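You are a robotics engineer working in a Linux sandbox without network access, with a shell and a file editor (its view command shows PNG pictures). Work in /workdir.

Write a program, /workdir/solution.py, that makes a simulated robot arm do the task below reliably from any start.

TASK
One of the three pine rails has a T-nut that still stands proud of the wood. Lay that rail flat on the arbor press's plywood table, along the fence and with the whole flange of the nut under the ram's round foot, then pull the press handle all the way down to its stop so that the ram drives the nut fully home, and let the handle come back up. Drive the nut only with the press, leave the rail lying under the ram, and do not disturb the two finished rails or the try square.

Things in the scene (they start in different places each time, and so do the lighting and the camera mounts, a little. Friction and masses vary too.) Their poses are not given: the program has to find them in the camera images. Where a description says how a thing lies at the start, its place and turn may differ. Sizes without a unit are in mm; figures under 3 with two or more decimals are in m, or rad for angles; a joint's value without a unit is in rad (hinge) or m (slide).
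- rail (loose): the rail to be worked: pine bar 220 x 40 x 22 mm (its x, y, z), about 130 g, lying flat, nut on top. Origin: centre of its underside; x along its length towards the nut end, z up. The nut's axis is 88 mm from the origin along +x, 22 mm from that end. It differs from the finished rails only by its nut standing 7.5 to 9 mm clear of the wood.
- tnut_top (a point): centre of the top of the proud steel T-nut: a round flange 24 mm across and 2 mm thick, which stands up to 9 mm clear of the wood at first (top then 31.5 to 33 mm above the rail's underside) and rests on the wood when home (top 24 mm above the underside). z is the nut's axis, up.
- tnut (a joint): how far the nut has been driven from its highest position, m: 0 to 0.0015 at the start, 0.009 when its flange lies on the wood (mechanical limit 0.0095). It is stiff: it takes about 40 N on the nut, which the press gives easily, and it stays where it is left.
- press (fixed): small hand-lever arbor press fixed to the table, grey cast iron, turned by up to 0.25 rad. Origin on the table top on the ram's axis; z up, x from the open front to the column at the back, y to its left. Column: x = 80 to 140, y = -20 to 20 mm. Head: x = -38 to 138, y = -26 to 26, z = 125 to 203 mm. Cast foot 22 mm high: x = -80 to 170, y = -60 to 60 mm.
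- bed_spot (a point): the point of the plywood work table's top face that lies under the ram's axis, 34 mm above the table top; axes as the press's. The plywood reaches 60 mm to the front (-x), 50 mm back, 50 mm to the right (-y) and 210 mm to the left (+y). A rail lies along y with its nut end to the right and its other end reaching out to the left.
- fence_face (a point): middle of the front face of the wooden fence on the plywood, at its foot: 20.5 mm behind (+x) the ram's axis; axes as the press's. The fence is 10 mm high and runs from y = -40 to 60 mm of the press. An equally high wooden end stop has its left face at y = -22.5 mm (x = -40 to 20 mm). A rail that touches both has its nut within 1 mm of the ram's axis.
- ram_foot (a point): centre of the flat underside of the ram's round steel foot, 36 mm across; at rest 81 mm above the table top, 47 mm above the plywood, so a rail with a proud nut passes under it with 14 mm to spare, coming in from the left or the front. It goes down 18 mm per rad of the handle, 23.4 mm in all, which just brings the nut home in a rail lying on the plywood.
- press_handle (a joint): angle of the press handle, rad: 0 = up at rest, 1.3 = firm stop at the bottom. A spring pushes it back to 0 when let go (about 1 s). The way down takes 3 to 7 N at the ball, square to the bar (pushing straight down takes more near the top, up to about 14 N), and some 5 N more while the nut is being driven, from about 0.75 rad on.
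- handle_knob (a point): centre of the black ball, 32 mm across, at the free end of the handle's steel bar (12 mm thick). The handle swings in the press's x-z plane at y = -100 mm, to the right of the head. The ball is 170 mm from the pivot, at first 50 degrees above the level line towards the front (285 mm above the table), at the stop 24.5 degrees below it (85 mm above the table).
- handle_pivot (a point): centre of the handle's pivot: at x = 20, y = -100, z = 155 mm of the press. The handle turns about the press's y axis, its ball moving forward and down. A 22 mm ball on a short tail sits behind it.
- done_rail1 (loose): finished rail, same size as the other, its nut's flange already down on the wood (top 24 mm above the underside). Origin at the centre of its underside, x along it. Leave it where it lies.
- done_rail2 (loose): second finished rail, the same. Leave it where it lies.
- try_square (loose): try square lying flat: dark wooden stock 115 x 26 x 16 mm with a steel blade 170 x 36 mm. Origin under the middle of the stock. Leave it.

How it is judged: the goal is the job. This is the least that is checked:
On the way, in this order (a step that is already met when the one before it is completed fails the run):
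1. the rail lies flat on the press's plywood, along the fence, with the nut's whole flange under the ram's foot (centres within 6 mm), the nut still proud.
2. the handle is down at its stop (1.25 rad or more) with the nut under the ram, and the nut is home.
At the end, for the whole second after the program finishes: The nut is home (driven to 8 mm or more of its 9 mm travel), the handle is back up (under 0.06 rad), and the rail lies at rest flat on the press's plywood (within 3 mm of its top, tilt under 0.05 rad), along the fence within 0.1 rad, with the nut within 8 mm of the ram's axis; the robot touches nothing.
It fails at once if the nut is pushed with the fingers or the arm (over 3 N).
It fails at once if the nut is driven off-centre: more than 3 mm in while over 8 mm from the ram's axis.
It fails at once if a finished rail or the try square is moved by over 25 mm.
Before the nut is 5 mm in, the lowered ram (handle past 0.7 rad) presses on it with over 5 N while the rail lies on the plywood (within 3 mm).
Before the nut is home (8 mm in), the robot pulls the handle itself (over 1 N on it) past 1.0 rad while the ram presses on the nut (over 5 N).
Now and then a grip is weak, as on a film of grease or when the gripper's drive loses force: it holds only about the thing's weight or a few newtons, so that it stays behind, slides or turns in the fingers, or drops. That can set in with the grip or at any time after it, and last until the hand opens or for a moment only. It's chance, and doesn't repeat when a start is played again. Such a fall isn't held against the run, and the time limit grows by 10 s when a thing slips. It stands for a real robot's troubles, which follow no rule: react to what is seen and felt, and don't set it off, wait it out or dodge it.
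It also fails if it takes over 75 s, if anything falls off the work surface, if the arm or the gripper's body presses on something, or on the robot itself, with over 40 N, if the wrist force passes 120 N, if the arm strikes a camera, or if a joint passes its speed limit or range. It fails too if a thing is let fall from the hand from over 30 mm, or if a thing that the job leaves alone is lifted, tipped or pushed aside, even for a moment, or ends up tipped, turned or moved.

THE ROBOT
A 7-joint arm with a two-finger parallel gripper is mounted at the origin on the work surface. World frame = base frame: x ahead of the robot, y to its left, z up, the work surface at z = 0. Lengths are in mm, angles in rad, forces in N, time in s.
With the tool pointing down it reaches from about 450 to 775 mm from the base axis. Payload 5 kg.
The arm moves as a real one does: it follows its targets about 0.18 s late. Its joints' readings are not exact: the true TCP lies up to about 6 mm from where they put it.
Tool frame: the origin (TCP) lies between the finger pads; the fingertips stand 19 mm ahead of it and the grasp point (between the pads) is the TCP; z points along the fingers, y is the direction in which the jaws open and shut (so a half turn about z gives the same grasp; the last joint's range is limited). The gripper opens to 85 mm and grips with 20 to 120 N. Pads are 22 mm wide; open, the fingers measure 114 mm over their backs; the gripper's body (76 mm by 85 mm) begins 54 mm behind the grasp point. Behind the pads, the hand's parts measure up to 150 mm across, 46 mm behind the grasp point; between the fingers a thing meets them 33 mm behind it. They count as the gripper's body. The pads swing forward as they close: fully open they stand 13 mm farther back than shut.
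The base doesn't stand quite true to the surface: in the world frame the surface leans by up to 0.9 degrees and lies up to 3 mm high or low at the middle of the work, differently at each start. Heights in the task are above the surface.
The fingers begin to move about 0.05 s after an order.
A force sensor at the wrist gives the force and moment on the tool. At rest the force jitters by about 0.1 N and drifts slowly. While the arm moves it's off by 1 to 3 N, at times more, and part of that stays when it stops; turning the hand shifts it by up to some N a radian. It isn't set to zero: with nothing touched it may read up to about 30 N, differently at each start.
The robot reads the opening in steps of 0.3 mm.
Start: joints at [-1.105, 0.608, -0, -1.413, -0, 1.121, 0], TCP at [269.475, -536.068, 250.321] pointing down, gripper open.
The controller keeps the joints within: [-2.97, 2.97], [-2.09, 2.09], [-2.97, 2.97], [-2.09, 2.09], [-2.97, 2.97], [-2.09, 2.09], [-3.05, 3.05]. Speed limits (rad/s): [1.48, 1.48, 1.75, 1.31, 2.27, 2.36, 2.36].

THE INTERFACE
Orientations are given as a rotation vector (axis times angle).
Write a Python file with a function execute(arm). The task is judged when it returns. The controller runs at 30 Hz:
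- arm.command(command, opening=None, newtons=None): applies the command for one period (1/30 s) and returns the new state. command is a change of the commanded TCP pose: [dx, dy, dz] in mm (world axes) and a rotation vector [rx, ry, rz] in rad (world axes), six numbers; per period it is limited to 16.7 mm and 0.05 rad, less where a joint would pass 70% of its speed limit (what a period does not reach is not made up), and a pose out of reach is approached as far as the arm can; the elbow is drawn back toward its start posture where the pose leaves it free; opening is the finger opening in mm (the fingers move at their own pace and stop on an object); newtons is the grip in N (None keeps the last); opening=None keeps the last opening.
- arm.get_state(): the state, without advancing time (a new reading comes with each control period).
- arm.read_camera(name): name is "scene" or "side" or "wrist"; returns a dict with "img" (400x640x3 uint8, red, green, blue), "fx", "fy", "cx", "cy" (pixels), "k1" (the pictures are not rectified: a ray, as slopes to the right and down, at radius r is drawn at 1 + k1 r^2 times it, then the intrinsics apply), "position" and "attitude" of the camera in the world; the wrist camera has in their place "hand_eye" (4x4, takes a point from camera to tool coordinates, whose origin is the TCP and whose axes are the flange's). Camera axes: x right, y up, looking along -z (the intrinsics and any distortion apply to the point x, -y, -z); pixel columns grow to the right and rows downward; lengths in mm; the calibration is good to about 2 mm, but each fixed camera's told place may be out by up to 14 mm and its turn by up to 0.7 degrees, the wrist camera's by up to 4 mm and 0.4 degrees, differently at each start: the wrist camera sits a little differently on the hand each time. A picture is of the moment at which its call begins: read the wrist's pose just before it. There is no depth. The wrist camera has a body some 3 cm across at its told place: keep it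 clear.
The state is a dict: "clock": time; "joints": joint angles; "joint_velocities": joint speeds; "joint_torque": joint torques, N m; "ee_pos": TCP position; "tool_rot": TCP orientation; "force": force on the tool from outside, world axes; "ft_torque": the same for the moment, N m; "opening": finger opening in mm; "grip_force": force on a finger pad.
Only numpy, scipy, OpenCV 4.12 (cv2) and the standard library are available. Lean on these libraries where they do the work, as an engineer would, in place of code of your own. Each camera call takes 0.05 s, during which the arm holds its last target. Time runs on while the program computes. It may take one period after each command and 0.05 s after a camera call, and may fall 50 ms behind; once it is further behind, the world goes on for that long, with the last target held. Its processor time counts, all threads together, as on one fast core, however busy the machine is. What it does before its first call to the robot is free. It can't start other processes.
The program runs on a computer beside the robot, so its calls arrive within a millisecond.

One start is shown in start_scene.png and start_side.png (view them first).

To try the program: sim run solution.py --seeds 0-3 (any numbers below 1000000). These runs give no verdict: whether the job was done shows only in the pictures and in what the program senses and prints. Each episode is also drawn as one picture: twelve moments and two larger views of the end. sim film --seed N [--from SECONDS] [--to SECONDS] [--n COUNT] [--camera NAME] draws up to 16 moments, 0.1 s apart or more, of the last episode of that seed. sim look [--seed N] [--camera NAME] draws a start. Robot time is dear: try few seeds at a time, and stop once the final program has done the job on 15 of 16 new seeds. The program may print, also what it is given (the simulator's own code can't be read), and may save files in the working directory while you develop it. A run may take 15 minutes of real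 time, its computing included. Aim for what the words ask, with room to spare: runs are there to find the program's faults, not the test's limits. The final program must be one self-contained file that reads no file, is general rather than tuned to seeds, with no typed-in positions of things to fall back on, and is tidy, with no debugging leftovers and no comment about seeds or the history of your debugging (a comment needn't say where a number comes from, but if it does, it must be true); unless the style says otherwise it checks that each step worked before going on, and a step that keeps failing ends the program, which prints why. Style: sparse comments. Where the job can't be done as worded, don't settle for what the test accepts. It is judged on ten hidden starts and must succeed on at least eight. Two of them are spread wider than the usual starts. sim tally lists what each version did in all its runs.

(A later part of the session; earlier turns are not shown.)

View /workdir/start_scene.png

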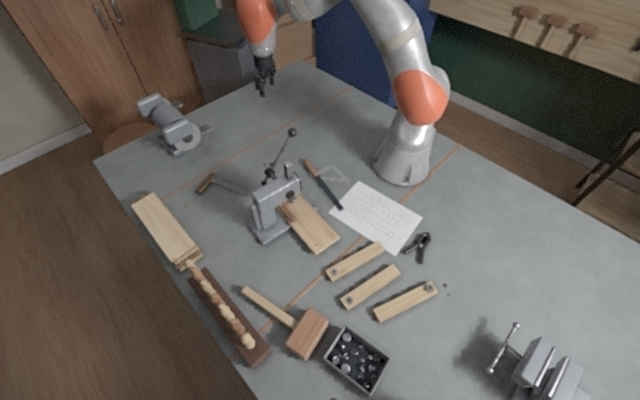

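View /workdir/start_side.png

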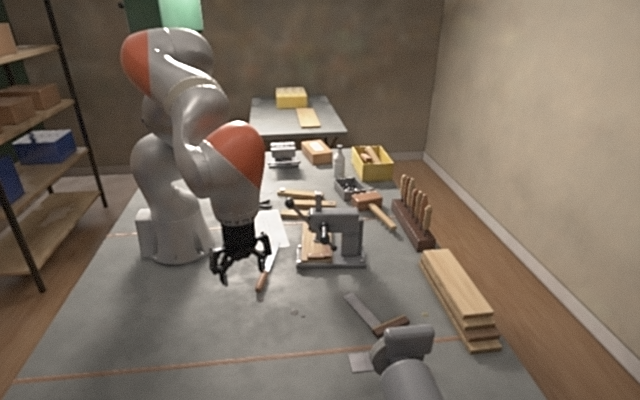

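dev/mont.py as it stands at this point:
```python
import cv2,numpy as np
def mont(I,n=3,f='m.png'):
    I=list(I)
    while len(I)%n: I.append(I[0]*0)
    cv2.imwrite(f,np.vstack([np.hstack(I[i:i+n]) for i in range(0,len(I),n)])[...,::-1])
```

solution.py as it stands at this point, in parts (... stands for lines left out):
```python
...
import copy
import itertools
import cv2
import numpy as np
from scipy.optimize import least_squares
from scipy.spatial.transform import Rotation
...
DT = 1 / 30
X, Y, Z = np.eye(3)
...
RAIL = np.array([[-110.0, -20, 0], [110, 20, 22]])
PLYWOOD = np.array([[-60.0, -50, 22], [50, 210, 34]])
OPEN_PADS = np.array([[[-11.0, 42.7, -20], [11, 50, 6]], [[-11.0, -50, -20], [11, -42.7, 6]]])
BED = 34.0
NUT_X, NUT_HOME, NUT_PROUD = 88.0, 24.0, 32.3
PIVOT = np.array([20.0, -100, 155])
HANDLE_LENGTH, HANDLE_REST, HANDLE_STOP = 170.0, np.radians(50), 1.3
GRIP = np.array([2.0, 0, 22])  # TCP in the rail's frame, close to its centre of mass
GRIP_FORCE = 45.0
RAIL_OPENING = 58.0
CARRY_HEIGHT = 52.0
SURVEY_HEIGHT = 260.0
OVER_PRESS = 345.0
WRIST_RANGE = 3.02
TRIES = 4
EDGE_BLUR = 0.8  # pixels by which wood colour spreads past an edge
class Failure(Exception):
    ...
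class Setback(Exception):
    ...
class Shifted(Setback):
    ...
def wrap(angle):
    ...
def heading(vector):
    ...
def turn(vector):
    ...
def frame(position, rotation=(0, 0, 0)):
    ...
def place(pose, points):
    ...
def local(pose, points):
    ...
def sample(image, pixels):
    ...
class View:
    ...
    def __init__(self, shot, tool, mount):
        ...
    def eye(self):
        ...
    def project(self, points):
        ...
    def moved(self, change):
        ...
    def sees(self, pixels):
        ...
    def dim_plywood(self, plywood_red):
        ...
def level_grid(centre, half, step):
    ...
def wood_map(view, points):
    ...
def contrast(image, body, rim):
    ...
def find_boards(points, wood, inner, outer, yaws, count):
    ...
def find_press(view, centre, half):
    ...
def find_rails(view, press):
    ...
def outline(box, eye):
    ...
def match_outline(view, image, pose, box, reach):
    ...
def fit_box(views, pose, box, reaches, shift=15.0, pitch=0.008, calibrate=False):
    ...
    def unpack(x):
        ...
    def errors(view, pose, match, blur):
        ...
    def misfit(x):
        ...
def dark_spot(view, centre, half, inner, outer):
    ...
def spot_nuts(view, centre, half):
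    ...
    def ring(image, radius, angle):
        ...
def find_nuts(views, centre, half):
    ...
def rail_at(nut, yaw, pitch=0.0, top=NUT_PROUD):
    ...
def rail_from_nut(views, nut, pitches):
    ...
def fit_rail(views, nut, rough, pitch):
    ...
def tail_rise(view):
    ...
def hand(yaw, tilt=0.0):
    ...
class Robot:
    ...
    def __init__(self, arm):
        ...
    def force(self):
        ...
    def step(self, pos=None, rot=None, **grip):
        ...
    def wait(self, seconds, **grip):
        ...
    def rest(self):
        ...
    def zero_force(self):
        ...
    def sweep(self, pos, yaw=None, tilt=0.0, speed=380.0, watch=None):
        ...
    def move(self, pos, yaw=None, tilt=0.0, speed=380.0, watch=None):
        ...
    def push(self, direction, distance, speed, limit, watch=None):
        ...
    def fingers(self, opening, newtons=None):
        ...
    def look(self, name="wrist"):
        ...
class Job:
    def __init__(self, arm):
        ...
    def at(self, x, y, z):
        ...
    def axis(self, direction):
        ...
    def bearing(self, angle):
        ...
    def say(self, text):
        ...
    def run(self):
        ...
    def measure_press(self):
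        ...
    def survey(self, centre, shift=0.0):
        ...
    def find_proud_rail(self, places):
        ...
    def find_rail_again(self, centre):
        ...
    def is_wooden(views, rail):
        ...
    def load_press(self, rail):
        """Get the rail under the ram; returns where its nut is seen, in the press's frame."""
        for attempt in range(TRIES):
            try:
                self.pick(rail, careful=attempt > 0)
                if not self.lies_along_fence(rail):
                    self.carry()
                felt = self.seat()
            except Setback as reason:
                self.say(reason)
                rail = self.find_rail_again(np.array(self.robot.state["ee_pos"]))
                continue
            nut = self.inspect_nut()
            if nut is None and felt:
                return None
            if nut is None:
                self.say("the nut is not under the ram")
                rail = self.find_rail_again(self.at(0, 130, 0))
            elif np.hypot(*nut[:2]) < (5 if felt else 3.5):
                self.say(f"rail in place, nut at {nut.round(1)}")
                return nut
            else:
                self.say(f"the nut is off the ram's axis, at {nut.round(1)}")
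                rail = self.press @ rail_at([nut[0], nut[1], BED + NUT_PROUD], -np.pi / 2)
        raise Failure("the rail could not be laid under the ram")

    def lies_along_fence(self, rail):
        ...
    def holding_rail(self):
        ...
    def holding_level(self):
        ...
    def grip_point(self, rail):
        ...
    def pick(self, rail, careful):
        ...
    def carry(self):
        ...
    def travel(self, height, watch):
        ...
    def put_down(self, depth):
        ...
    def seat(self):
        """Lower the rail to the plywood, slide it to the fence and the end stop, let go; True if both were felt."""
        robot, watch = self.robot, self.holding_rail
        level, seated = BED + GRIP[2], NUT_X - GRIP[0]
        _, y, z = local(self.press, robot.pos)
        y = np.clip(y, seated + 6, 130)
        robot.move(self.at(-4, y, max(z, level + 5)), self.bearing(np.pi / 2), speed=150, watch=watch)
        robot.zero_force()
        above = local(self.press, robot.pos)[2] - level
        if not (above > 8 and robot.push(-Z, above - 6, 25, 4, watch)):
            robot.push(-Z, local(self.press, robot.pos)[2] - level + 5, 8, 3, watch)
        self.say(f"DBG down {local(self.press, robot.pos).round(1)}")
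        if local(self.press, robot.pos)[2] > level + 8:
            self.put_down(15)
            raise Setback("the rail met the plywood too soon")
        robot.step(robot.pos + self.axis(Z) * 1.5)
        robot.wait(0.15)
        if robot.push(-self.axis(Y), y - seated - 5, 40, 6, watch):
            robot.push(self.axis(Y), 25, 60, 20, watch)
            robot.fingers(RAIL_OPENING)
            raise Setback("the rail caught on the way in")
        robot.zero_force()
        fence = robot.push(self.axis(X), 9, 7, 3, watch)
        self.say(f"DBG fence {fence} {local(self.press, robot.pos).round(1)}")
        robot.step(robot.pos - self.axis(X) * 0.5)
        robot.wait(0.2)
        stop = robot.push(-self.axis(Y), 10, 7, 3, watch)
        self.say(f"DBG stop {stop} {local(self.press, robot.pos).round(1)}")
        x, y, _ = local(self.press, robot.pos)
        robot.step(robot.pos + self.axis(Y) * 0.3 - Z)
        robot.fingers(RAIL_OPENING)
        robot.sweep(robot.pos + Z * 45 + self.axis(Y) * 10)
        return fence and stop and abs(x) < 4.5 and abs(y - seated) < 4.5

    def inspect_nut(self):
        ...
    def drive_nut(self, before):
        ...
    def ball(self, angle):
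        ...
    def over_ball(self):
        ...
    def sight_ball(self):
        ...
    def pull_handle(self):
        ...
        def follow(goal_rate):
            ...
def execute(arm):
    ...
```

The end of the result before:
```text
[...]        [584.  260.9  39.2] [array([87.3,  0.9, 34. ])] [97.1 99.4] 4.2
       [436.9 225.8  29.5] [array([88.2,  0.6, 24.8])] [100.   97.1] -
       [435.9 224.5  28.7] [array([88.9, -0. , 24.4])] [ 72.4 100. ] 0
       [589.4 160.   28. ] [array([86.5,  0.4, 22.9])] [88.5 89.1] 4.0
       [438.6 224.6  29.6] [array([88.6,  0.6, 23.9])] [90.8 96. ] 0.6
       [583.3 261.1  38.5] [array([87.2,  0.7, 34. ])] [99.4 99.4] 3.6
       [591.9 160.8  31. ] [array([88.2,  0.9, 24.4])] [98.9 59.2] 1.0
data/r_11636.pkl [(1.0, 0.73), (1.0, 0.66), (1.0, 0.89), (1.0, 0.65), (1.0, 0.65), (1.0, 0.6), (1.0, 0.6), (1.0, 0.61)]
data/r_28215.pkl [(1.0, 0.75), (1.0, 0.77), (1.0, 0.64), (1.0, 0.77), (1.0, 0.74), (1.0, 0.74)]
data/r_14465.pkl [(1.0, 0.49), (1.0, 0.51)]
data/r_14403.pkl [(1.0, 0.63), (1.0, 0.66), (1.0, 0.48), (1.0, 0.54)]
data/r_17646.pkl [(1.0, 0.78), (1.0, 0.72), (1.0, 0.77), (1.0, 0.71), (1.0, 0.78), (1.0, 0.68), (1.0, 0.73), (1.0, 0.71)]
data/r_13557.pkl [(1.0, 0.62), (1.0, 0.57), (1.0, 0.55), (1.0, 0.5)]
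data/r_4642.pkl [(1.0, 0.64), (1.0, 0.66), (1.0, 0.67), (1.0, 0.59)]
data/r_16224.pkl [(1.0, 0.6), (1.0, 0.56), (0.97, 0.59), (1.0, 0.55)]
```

```bash
cd /workdir; sed -i 's/(5 if felt else 3.5)/(6 if felt else 2.5)/; s/stop = robot.push(-self.axis(Y), 10, 7, 3, watch)/stop = robot.push(-self.axis(Y), 11, 7, 3, watch)/; s/abs(x) < 4.5 and abs(y - seated) < 4.5/abs(x) < 4.5 and abs(y - seated) < 6/' solution.py; cat solution.py dev/harness.py > dev/run.py; sim run dev/run.py --seeds 6-13
```

```text
seed 6: stopped at 75.00 s: out of time (75.0 s, 0.47 s of it while the program computed)
  peaks (forces smoothed over 0.04 s; joint_speed as a share of its limit): {'wrist_N': 18.63, 'joint_speed': 0.69}
  printed:
      8.9 s  press at [651.8 -94.   -0.6], turned -0.062
     11.7 s  rail at [494. 158.   4.], the top of its nut 31.3 mm high
     14.7 s  DBG close [-0.  -2.6 -4.3] [0.75] -0.003
     22.1 s  DBG [ 2.  2.  1.  1.  1. -4. -1.  0.  0.  1.]
     25.2 s  DBG down [ -4.  130.   55.3]
     27.8 s  DBG fence True [ 1.8 91.  56.8]
     29.8 s  DBG stop False [ 1.3 80.  56.8]
     34.0 s  DBG [0.5204918  0.71311475] [[  1.3 -14.1  66. ]]
     34.0 s  the nut is off the ram's axis, at [  1.3 -14.1  66. ]
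     36.5 s  DBG close [0.  0.1 0. ] [0.00609756] -0.027
     41.1 s  DBG down [-4.  92.  56.1]
     42.8 s  DBG fence True [ 2.1 91.  57.6]
     44.5 s  DBG stop True [ 1.6 81.8 57.6]
     48.7 s  DBG [0.53278689 0.69262295] [[  2.  -17.2  66.5]]
     48.7 s  the nut is off the ram's axis, at [  2.  -17.2  66.5]
     51.3 s  DBG close [-0.9  0.2  0.1] [0.01829268] -0.021
     55.9 s  DBG down [-4.  92.  56.1]
     57.5 s  DBG fence True [ 2.  91.  57.6]
     58.7 s  DBG stop True [ 1.5 85.5 57.6]
     62.9 s  DBG [0.53688525 0.68852459] [[  1.7 -17.1  66.5]]
     62.9 s  the nut is off the ram's axis, at [  1.7 -17.1  66.5]
     65.4 s  DBG close [-0.9  0.2  0.1] [0.01829268] -0.023
     70.0 s  DBG down [-4.  92.  56.2]
     71.6 s  DBG fence True [ 2.  91.  57.7]
     72.9 s  DBG stop True [ 1.5 85.5 57.7]
    saved 17646
seed 7: ran (48.89 s, 0.84 s of it while the program computed)
  peaks (forces smoothed over 0.04 s; joint_speed as a share of its limit): {'wrist_N': 28.43, 'joint_speed': 0.67}
  printed:
      8.9 s  press at [ 495.2 -190.    -0.8], turned 0.011
     11.8 s  rail at [348. 222.   5.], the top of its nut 23.9 mm high
     11.8 s  rail at [515. 319.   5.], the top of its nut 32.0 mm high
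     14.7 s  DBG close [ 2.1  2.9 -1.9] [0.83536585] 0.002
     20.8 s  DBG [4. 4. 3. 1. 1. 2. 1. 0. 0.]
     23.6 s  DBG down [ -3.9 129.9  55. ]
     25.8 s  DBG fence True [-0.1 90.9 56.5]
     26.9 s  DBG stop True [-0.6 86.7 56.5]
     30.8 s  DBG [0.58196721 0.80737705] [[ 1.2 -2.7 65.7]]
     30.8 s  rail in place, nut at [ 1.2 -2.7 65.7]
     33.3 s  DBG ball [-4.4  0.4  0. ] 0.83
     35.0 s  DBG grip 29.835 [-2.3 -0.2  6.1]
     39.3 s  handle at its stop (1.33 rad)
     43.1 s  DBG ball [-4.4  0.4  0. ] 0.83
     47.5 s  DBG [0.58606557 0.78688525] [[ 0.9 -0.4 58.3]]
     47.5 s  the nut went in by 7.5 mm
    saved 11636
seed 8: ran (66.58 s, 0.78 s of it while the program computed)
  peaks (forces smoothed over 0.04 s; joint_speed as a share of its limit): {'wrist_N': 116.96, 'joint_speed': 0.67}
  printed:
      9.1 s  press at [ 473.7 -124.6   -1.1], turned -0.095
     11.9 s  rail at [490. 321.   1.], the top of its nut 31.3 mm high
     14.3 s  DBG close [-0.5  2.3 -5.2] [0.89634146] 0.002
     19.9 s  DBG [ 1.  1.  0.  0.  0.  0.  0.  0. -2.]
     22.9 s  DBG down [ -3.9 130.1  54. ]
     25.2 s  DBG fence True [ 0.2 91.1 55.5]
     26.3 s  DBG stop True [-0.3 86.5 55.5]
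     30.2 s  DBG [0.58196721 0.79508197] [[ 1.  -1.4 67. ]]
     30.2 s  rail in place, nut at [ 1.  -1.4 67. ]
     32.7 s  DBG ball [-1.2  2.   0. ] 0.83
     34.4 s  DBG grip 29.835 [-3.1 -1.   6.8]
     36.8 s  the pull failed at 1.11 rad
     40.8 s  DBG ball [-1.6  2.   0. ] 0.83
     42.4 s  DBG grip 29.835 [-3.1 -0.7  7. ]
     44.9 s  the pull failed at 1.14 rad
     49.0 s  DBG ball [-1.6  2.   0. ] 0.83
     50.6 s  DBG grip 29.835 [-2.9 -0.6  6.7]
     53.1 s  the pull failed at 1.14 rad
     57.2 s  DBG ball [-1.6  2.   0. ] 0.83
     58.8 s  DBG grip 29.835 [-3.1 -1.4  6.9]
     61.2 s  the pull failed at 1.13 rad
    Stopped: the handle could not be pulled to its stop
    saved 8056
seed 9: ran (49.41 s, 0.76 s of it while the program computed)
  peaks (forces smoothed over 0.04 s; joint_speed as a share of its limit): {'wrist_N': 28.24, 'joint_speed': 0.69}
  printed:
      8.8 s  press at [ 597.9 -251.    -1.4], turned -0.153
     11.7 s  rail at [426. 273.  -1.], the top of its nut 30.9 mm high
     14.9 s  DBG close [ 0.5  1.6 -1.6] [0.82926829] 0.004
     21.2 s  DBG [ 2.  2.  1. -1. -0.  6. -1. -1. -1. -1.]
     23.7 s  DBG down [ -3.9 130.1  57.1]
     26.1 s  DBG fence True [ 0.6 91.1 58.6]
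     27.1 s  DBG stop True [ 0.1 86.9 58.6]
     31.2 s  DBG [0.57377049 0.54918033] [[ 1.8  1.3 67.1]]
     31.2 s  rail in place, nut at [ 1.8  1.3 67.1]
     33.7 s  DBG ball [-0.4  2.8  0. ] 0.67
     35.4 s  DBG grip 29.835 [-2.  -0.2  4.6]
     39.7 s  handle at its stop (1.33 rad)
     43.5 s  DBG ball [-0.4  2.8  0. ] 0.67
     48.1 s  DBG [0.56557377 0.55737705] [[ 1.6  0.4 58.3]]
     48.1 s  the nut went in by 8.8 mm
    saved 14161
seed 10: ran (51.92 s, 0.9 s of it while the program computed)
  peaks (forces smoothed over 0.04 s; joint_speed as a share of its limit): {'wrist_N': 30.22, 'joint_speed': 0.67}
  printed:
      9.1 s  press at [ 512.3 -123.2   -0.9], turned 0.070
     11.9 s  rail at [533. 325.   3.], the top of its nut 23.4 mm high
     11.9 s  rail at [551. 425.   2.], the top of its nut 24.6 mm high
     14.6 s  rail at [366. 242.   5.], the top of its nut 35.0 mm high
     17.1 s  DBG close [ 2.3 -0.6 -1.9] [0.8597561] 0.001
     23.9 s  DBG [-1. -1. -2. -2. -3. -2. -2. -4.]
     26.4 s  DBG down [ -3.9 129.9  57.3]
     28.8 s  DBG fence True [ 0.7 90.9 58.8]
     29.8 s  DBG stop True [ 0.2 86.9 58.8]
     33.8 s  DBG [0.56557377 0.76229508] [[ 1.3 -0.4 67.3]]
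     33.8 s  rail in place, nut at [ 1.3 -0.4 67.3]
     36.3 s  DBG ball [-1.6  2.8  0. ] 0.84
     37.9 s  DBG grip 29.835 [-2.2 -1.9  5.7]
     42.2 s  handle at its stop (1.33 rad)
     46.0 s  DBG ball [-1.6  2.8  0. ] 0.84
     50.5 s  DBG [0.56967213 0.73770492] [[ 1.1 -0.1 58.1]]
     50.5 s  the nut went in by 9.2 mm
    saved 27217
seed 11: ran (55.39 s, 1.14 s of it while the program computed)
  peaks (forces smoothed over 0.04 s; joint_speed as a share of its limit): {'wrist_N': 26.99, 'joint_speed': 0.69}
  printed:
      9.0 s  press at [ 504.3 -190.    -4.6], turned -0.169
     11.8 s  rail at [464. 293.  -5.], the top of its nut 24.4 mm high
     11.8 s  rail at [516. 139.  -4.], the top of its nut 26.5 mm high
     14.1 s  rail at [466. 294.  -4.], the top of its nut 24.7 mm high
     17.1 s  rail at [533. 446.  -7.], the top of its nut 33.2 mm high
     19.3 s  DBG close [ 0.8 -1.2  0.8] [0.86585366] 0.004
     27.0 s  DBG [-1. -1. -1. -2. -2. -1. -3. -3. -3. -2. -2. -2.]
     29.9 s  DBG down [ -4.  130.1  58.7]
     32.3 s  DBG fence True [ 0.6 91.1 60.2]
     33.3 s  DBG stop True [ 0.1 86.8 60.2]
     37.3 s  DBG [0.6147541  0.56557377] [[ 0.6 -1.2 66.9]]
     37.3 s  rail in place, nut at [ 0.6 -1.2 66.9]
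     39.8 s  DBG ball [-3.2  2.   0. ] 0.93
     41.5 s  DBG grip 29.835 [-2.2  1.8  6.2]
     45.8 s  handle at its stop (1.33 rad)
     49.6 s  DBG ball [-3.2  2.   0. ] 0.92
     54.0 s  DBG [0.62295082 0.51639344] [[ 0.7 -0.6 58.8]]
     54.0 s  the nut went in by 8.1 mm
    saved 16627
seed 12: ran (47.37 s, 0.82 s of it while the program computed)
  peaks (forces smoothed over 0.04 s; joint_speed as a share of its limit): {'wrist_N': 28.32, 'joint_speed': 0.67}
  printed:
      8.9 s  press at [ 497.3 -190.9    0.5], turned -0.212
     11.8 s  rail at [523. 128.   1.], the top of its nut 33.2 mm high
     13.5 s  DBG close [ 0.1 -0.9 -3. ] [0.67682927] 0.002
     19.0 s  DBG [-1. -1. -1. -2. -2. -2. -2. -2. -2.]
     21.7 s  DBG down [ -3.9 130.   55.5]
     24.2 s  DBG fence True [ 1.3 91.  57. ]
     25.3 s  DBG stop True [ 0.8 86.4 57. ]
     29.2 s  DBG [0.71311475 0.79508197] [[ 0.7 -0.3 68.8]]
     29.2 s  rail in place, nut at [ 0.7 -0.3 68.8]
     31.8 s  DBG ball [-2.8  4.4  0. ] 0.81
     33.5 s  DBG grip 29.835 [-2.5  0.5  6.5]
     37.8 s  handle at its stop (1.33 rad)
     41.6 s  DBG ball [-2.8  4.4  0. ] 0.81
     46.0 s  DBG [0.70491803 0.78278689] [[ 0.9  0.6 60. ]]
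     46.0 s  the nut went in by 8.8 mm
    saved 18090
seed 13: ran (47.87 s, 0.92 s of it while the program computed)
  peaks (forces smoothed over 0.04 s; joint_speed as a share of its limit): {'wrist_N': 26.55, 'joint_speed': 0.68}
  printed:
      8.8 s  press at [ 592.6 -273.1   -4.2], turned -0.022
     11.8 s  rail at [438. 250.   4.], the top of its nut 22.4 mm high
     11.8 s  rail at [612. 247.  -2.], the top of its nut 35.6 mm high
     14.3 s  DBG close [-2.1  0.9 -0.6] [0.82317073] 0.001
     19.6 s  DBG [-1. -0. -1. -1. -1. -1. -1. -1. -1.]
     22.2 s  DBG down [ -4.  130.   56.5]
     24.7 s  DBG fence True [ 1. 91. 58.]
     25.7 s  DBG stop True [ 0.5 87.3 58. ]
     29.7 s  DBG [0.67213115 0.75409836] [[ 1.7 -1.4 66.6]]
     29.7 s  rail in place, nut at [ 1.7 -1.4 66.6]
     32.2 s  DBG ball [0.4 1.2 0. ] 0.74
     33.9 s  DBG grip 29.835 [-1.7  1.6  4.9]
     38.1 s  handle at its stop (1.33 rad)
     42.0 s  DBG ball [0.4 1.2 0. ] 0.74
     46.5 s  DBG [0.66803279 0.76229508] [[ 1.9 -0.2 58.1]]
     46.5 s  the nut went in by 8.5 mm
    saved 28081
seed 6 drawn, picture: /workdir/pics/film_24_6.png
seed 7 drawn, picture: /workdir/pics/film_24_7.png
seed 8 drawn, picture: /workdir/pics/film_24_8.png
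seed 9 drawn, picture: /workdir/pics/film_24_9.png
seed 10 drawn, picture: /workdir/pics/film_24_10.png
seed 11 drawn, picture: /workdir/pics/film_24_11.png
seed 12 drawn, picture: /workdir/pics/film_24_12.png
seed 13 drawn, picture: /workdir/pics/film_24_13.png
8 run
```

```bash
cd /workdir; cat > dev/t12.py <<'E'
import sys,pickle,time;sys.path[:0]=['dev','.']
from solution import *
from mont import *
np.set_printoptions(precision=2,suppress=True,linewidth=200)
d=pickle.load(open('data/r_8056.pkl','rb'))
for s in d['log']:
    if 36.2<s['clock']<37.3: print(round(s['clock'],2),local(d['press'],s['ee_pos']),s['joints'],s['force'])
def draw(v,c,P,box):
    im=c['img'].copy()
    for p in v.project(place(P,outline(box,local(P,v.eye))[0])): cv2.circle(im,tuple(np.clip(np.round(p),-999,9999).astype(int)),0,(255,0,0))
    return im
d=pickle.load(open('data/r_17646.pkl','rb'));S=d['shots']
V=[View(c,frame(s['ee_pos'],s['tool_rot']),np.eye(4)) for n,s,c in S[:5]]
P0=find_press(V[0],[550,-100],450)
R=find_press(V[2],place(P0,[0,130,0]),150);print(P0[:3,3],R[:3,3])
P,M,seen,sh=fit_box(V[1:],R,PLYWOOD,(14,8,4,3),calibrate=True);print(P[:3,3],sh,M)
pts=level_grid(place(P0,[0,130,34]),150,5.);w=wood_map(V[2],pts)
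g=lambda w:cv2.cvtColor(cv2.resize((w*255).astype('u1'),(640,400),interpolation=0),cv2.COLOR_GRAY2RGB)
mont([draw(v,s[2],P,PLYWOOD) for v,s in zip(seen,S[1:])]+[g(w),g(cv2.morphologyEx(w,cv2.MORPH_OPEN,np.ones((7,7),'u1')))])
E
python3 dev/t12.py
```

View /workdir/m.png

```text
36.23 [-141.33  -99.13  182.28] [-0.4   0.32 -0.2  -2.1   0.09  0.77 -0.56] [-51.11  84.19  24.1 ]
36.26 [-141.1   -99.11  179.9 ] [-0.41  0.32 -0.19 -2.1   0.09  0.77 -0.56] [-70.44  89.44  23.73]
36.29 [-140.81  -99.09  177.5 ] [-0.41  0.33 -0.19 -2.1   0.09  0.76 -0.57] [-75.21  88.15  24.25]
36.33 [-140.46  -99.06  175.06] [-0.41  0.34 -0.19 -2.1   0.1   0.76 -0.57] [-79.89  83.46  26.5 ]
36.36 [-140.08  -99.03  172.59] [-0.41  0.34 -0.19 -2.1   0.1   0.75 -0.57] [-77.05  82.29  24.48]
36.39 [-139.67  -99.    170.1 ] [-0.41  0.35 -0.19 -2.1   0.1   0.75 -0.57] [-77.19  81.52  21.93]
36.42 [-139.19  -98.96  167.57] [-0.41  0.35 -0.19 -2.1   0.1   0.74 -0.57] [-65.82  81.87  16.93]
36.46 [-138.63  -98.95  165.02] [-0.41  0.36 -0.19 -2.1   0.1   0.74 -0.57] [-38.67  71.04  17.28]
36.49 [-137.92  -98.96  162.46] [-0.41  0.37 -0.19 -2.1   0.1   0.73 -0.57] [-39.28  74.12  17.07]
36.52 [-137.23  -98.9   159.86] [-0.41  0.37 -0.19 -2.1   0.11  0.72 -0.57] [-39.64  73.08  16.21]
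36.56 [-136.55  -98.83  157.26] [-0.41  0.38 -0.18 -2.1   0.11  0.72 -0.57] [-35.46  68.32  19.24]
36.59 [-135.86  -98.74  154.63] [-0.41  0.39 -0.18 -2.1   0.11  0.71 -0.57] [-30.42  63.28  18.67]
36.62 [-135.16  -98.65  151.97] [-0.41  0.39 -0.18 -2.1   0.11  0.7  -0.57] [-28.12  58.25  18.31]
36.66 [-134.47  -98.56  149.28] [-0.41  0.4  -0.18 -2.1   0.11  0.7  -0.57] [-22.89  54.37  17.14]
36.69 [-133.77  -98.46  146.58] [-0.41  0.41 -0.18 -2.1   0.11  0.69 -0.57] [-21.26  51.57  16.02]
36.73 [-133.05  -98.36  143.87] [-0.41  0.41 -0.18 -2.1   0.12  0.68 -0.57] [-14.21  47.23  17.55]
36.76 [-132.27  -98.26  141.16] [-0.41  0.42 -0.18 -2.1   0.12  0.68 -0.57] [-12.33  43.08  17.53]
36.79 [-131.39  -98.17  138.49] [-0.41  0.43 -0.18 -2.1   0.12  0.67 -0.57] [-11.1   39.19  15.91]
36.83 [-130.42  -98.13  135.9 ] [-0.41  0.43 -0.17 -2.1   0.12  0.66 -0.58] [ 2.54 27.88 15.32]
36.86 [-128.99  -98.89  134.3 ] [-0.41  0.44 -0.17 -2.09  0.12  0.65 -0.58] [ 3.44 -0.32  2.83]
36.89 [-128.74  -99.46  134.48] [-0.41  0.44 -0.17 -2.09  0.12  0.65 -0.57] [ 2.96 -0.23  5.24]
36.92 [-128.78  -99.55  135.7 ] [-0.41  0.44 -0.18 -2.09  0.12  0.66 -0.57] [3.09 0.13 7.79]
36.96 [-128.9   -99.52  137.16] [-0.41  0.43 -0.18 -2.09  0.12  0.66 -0.57] [ 2.93 -0.17  8.02]
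36.99 [-128.94  -99.51  138.63] [-0.41  0.43 -0.18 -2.09  0.12  0.66 -0.57] [ 8.29  0.04 10.31]
37.02 [-128.91  -99.5   140.06] [-0.41  0.42 -0.18 -2.09  0.12  0.67 -0.57] [ 7.93 -0.06 10.52]
37.06 [-129.02  -99.46  141.45] [-0.41  0.42 -0.18 -2.09  0.12  0.67 -0.57] [ 7.38 -0.08 10.17]
37.09 [-129.2   -99.43  142.85] [-0.41  0.42 -0.18 -2.09  0.12  0.67 -0.57] [7.24 0.51 9.75]
37.12 [-129.4   -99.41  144.37] [-0.41  0.41 -0.18 -2.09  0.11  0.68 -0.57] [ 7.01 -0.39  9.75]
37.16 [-129.57  -99.33  146.03] [-0.41  0.41 -0.18 -2.09  0.11  0.68 -0.57] [6.96 0.21 9.31]
37.19 [-129.77  -99.33  147.89] [-0.41  0.41 -0.18 -2.09  0.11  0.69 -0.56] [ 6.83 -0.59  9.85]
37.23 [-129.95  -99.32  149.96] [-0.41  0.4  -0.18 -2.09  0.11  0.69 -0.56] [ 5.49 -0.37  9.55]
37.26 [-130.09  -99.27  152.27] [-0.41  0.4  -0.18 -2.09  0.11  0.7  -0.56] [ 5.21 -0.18  9.71]
37.29 [-130.24  -99.27  154.84] [-0.41  0.39 -0.18 -2.09  0.1   0.7  -0.56] [4.72 0.05 8.75]
[669.8 -95.1   0. ] [654.79 -90.3    0.  ]
[651.81 -93.98  -0.64] [0.64 0.7  0.63 0.63] [[ 1.   -0.    0.01 -0.32]
 [ 0.    1.   -0.   -0.64]
 [-0.01  0.    1.   -4.56]
 [ 0.    0.    0.    1.  ]]
```

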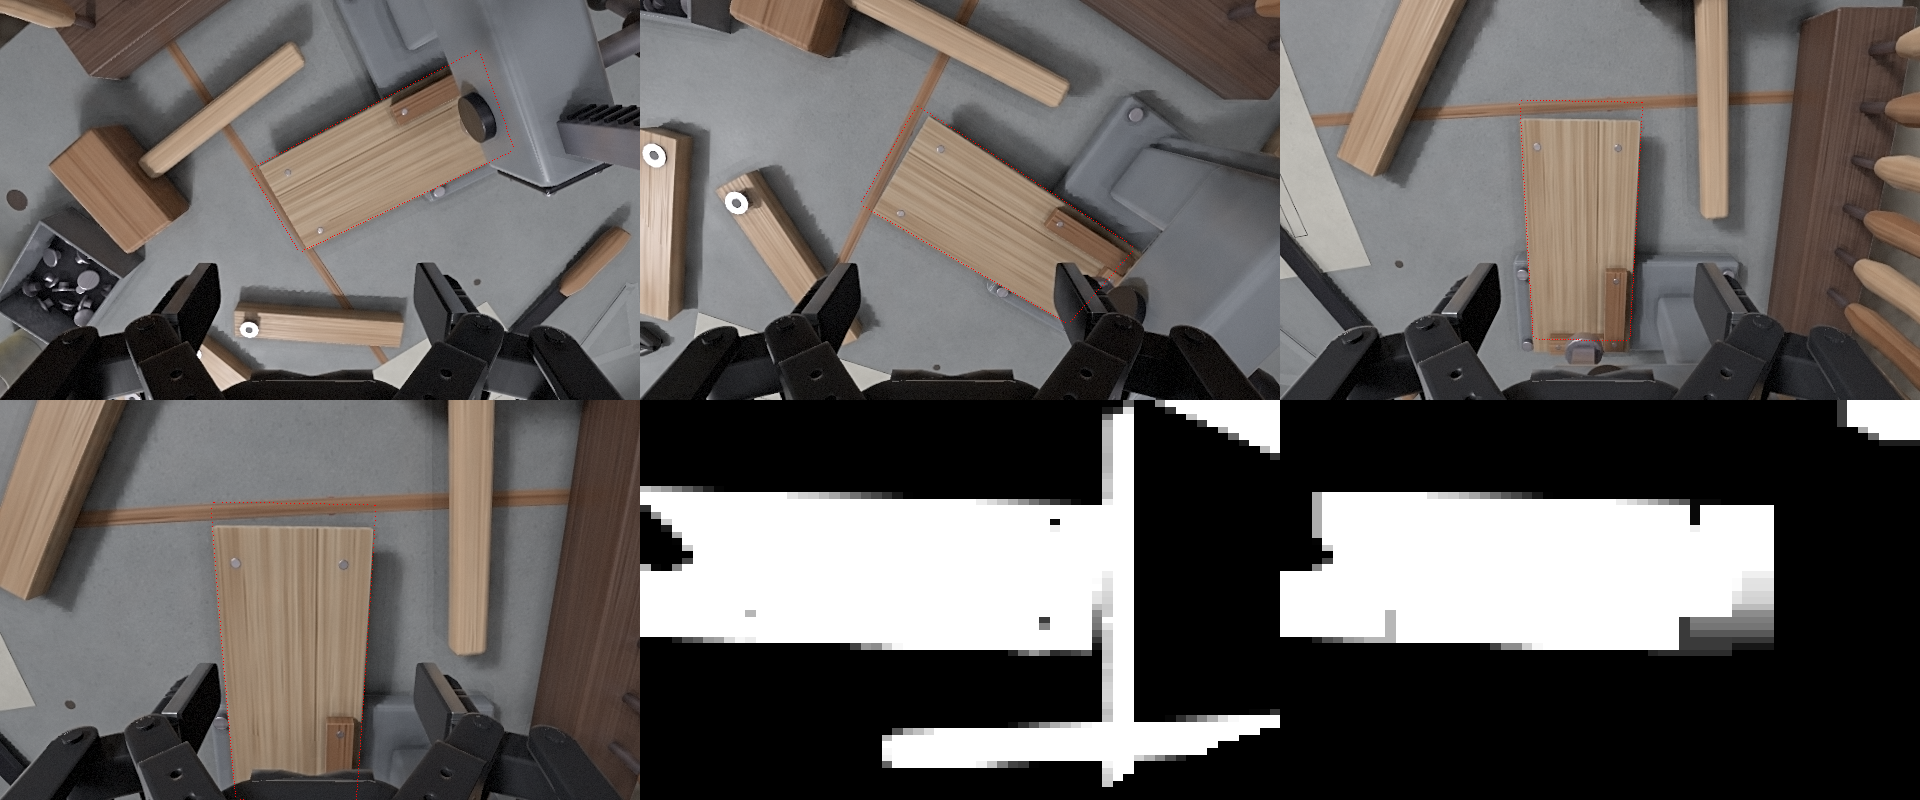

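```bash
cd /workdir; cat > dev/t13.py <<'E'
import sys,pickle,time;sys.path[:0]=['dev','.']
from solution import *
np.set_printoptions(precision=2,suppress=True,linewidth=220)
for f in ('8056','14161','27217','16627','18090'):
  d=pickle.load(open(f'data/r_{f}.pkl','rb'));n,s,c=d['shots'][3];v=View(c,frame(s['ee_pos'],s['tool_rot']),d['mount'])
  xs=np.arange(14,52,2.);ys=np.arange(50,72,2.)
  print(sample(v.red,v.project(place(d['press'],[[(x,y,44) for y in range(30,45)] for x in xs]))).mean(1))
  print('   ',sample(v.red,v.project(place(d['press'],[[(x,y,34) for x in range(26,38)] for y in ys]))).mean(1))
print(xs,ys)
E
python3 dev/t13.py
```

```text
[0.04 0.04 0.05 0.08 0.11 0.12 0.12 0.12 0.13 0.13 0.14 0.14 0.13 0.11 0.09 0.06 0.04 0.03 0.02]
    [0.12 0.13 0.12 0.12 0.11 0.08 0.05 0.04 0.04 0.04 0.04]
[0.04 0.04 0.05 0.08 0.09 0.1  0.11 0.11 0.11 0.11 0.11 0.11 0.11 0.1  0.08 0.05 0.04 0.02 0.01]
    [0.1  0.11 0.1  0.09 0.1  0.08 0.06 0.05 0.05 0.05 0.05]
[0.06 0.06 0.07 0.09 0.13 0.15 0.15 0.15 0.15 0.15 0.15 0.15 0.15 0.14 0.12 0.08 0.07 0.04 0.02]
    [0.14 0.15 0.12 0.12 0.12 0.09 0.07 0.07 0.06 0.06 0.06]
[0.04 0.04 0.04 0.08 0.11 0.11 0.12 0.12 0.12 0.12 0.12 0.12 0.13 0.11 0.1  0.06 0.04 0.02 0.  ]
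    [0.12 0.12 0.12 0.13 0.11 0.07 0.05 0.04 0.04 0.04 0.04]
[0.05 0.06 0.07 0.11 0.1  0.11 0.12 0.12 0.12 0.12 0.12 0.12 0.13 0.12 0.1  0.07 0.06 0.04 0.02]
    [0.12 0.12 0.12 0.13 0.12 0.08 0.06 0.05 0.05 0.05 0.05]
[14. 16. 18. 20. 22. 24. 26. 28. 30. 32. 34. 36. 38. 40. 42. 44. 46. 48. 50.] [50. 52. 54. 56. 58. 60. 62. 64. 66. 68. 70.]
```

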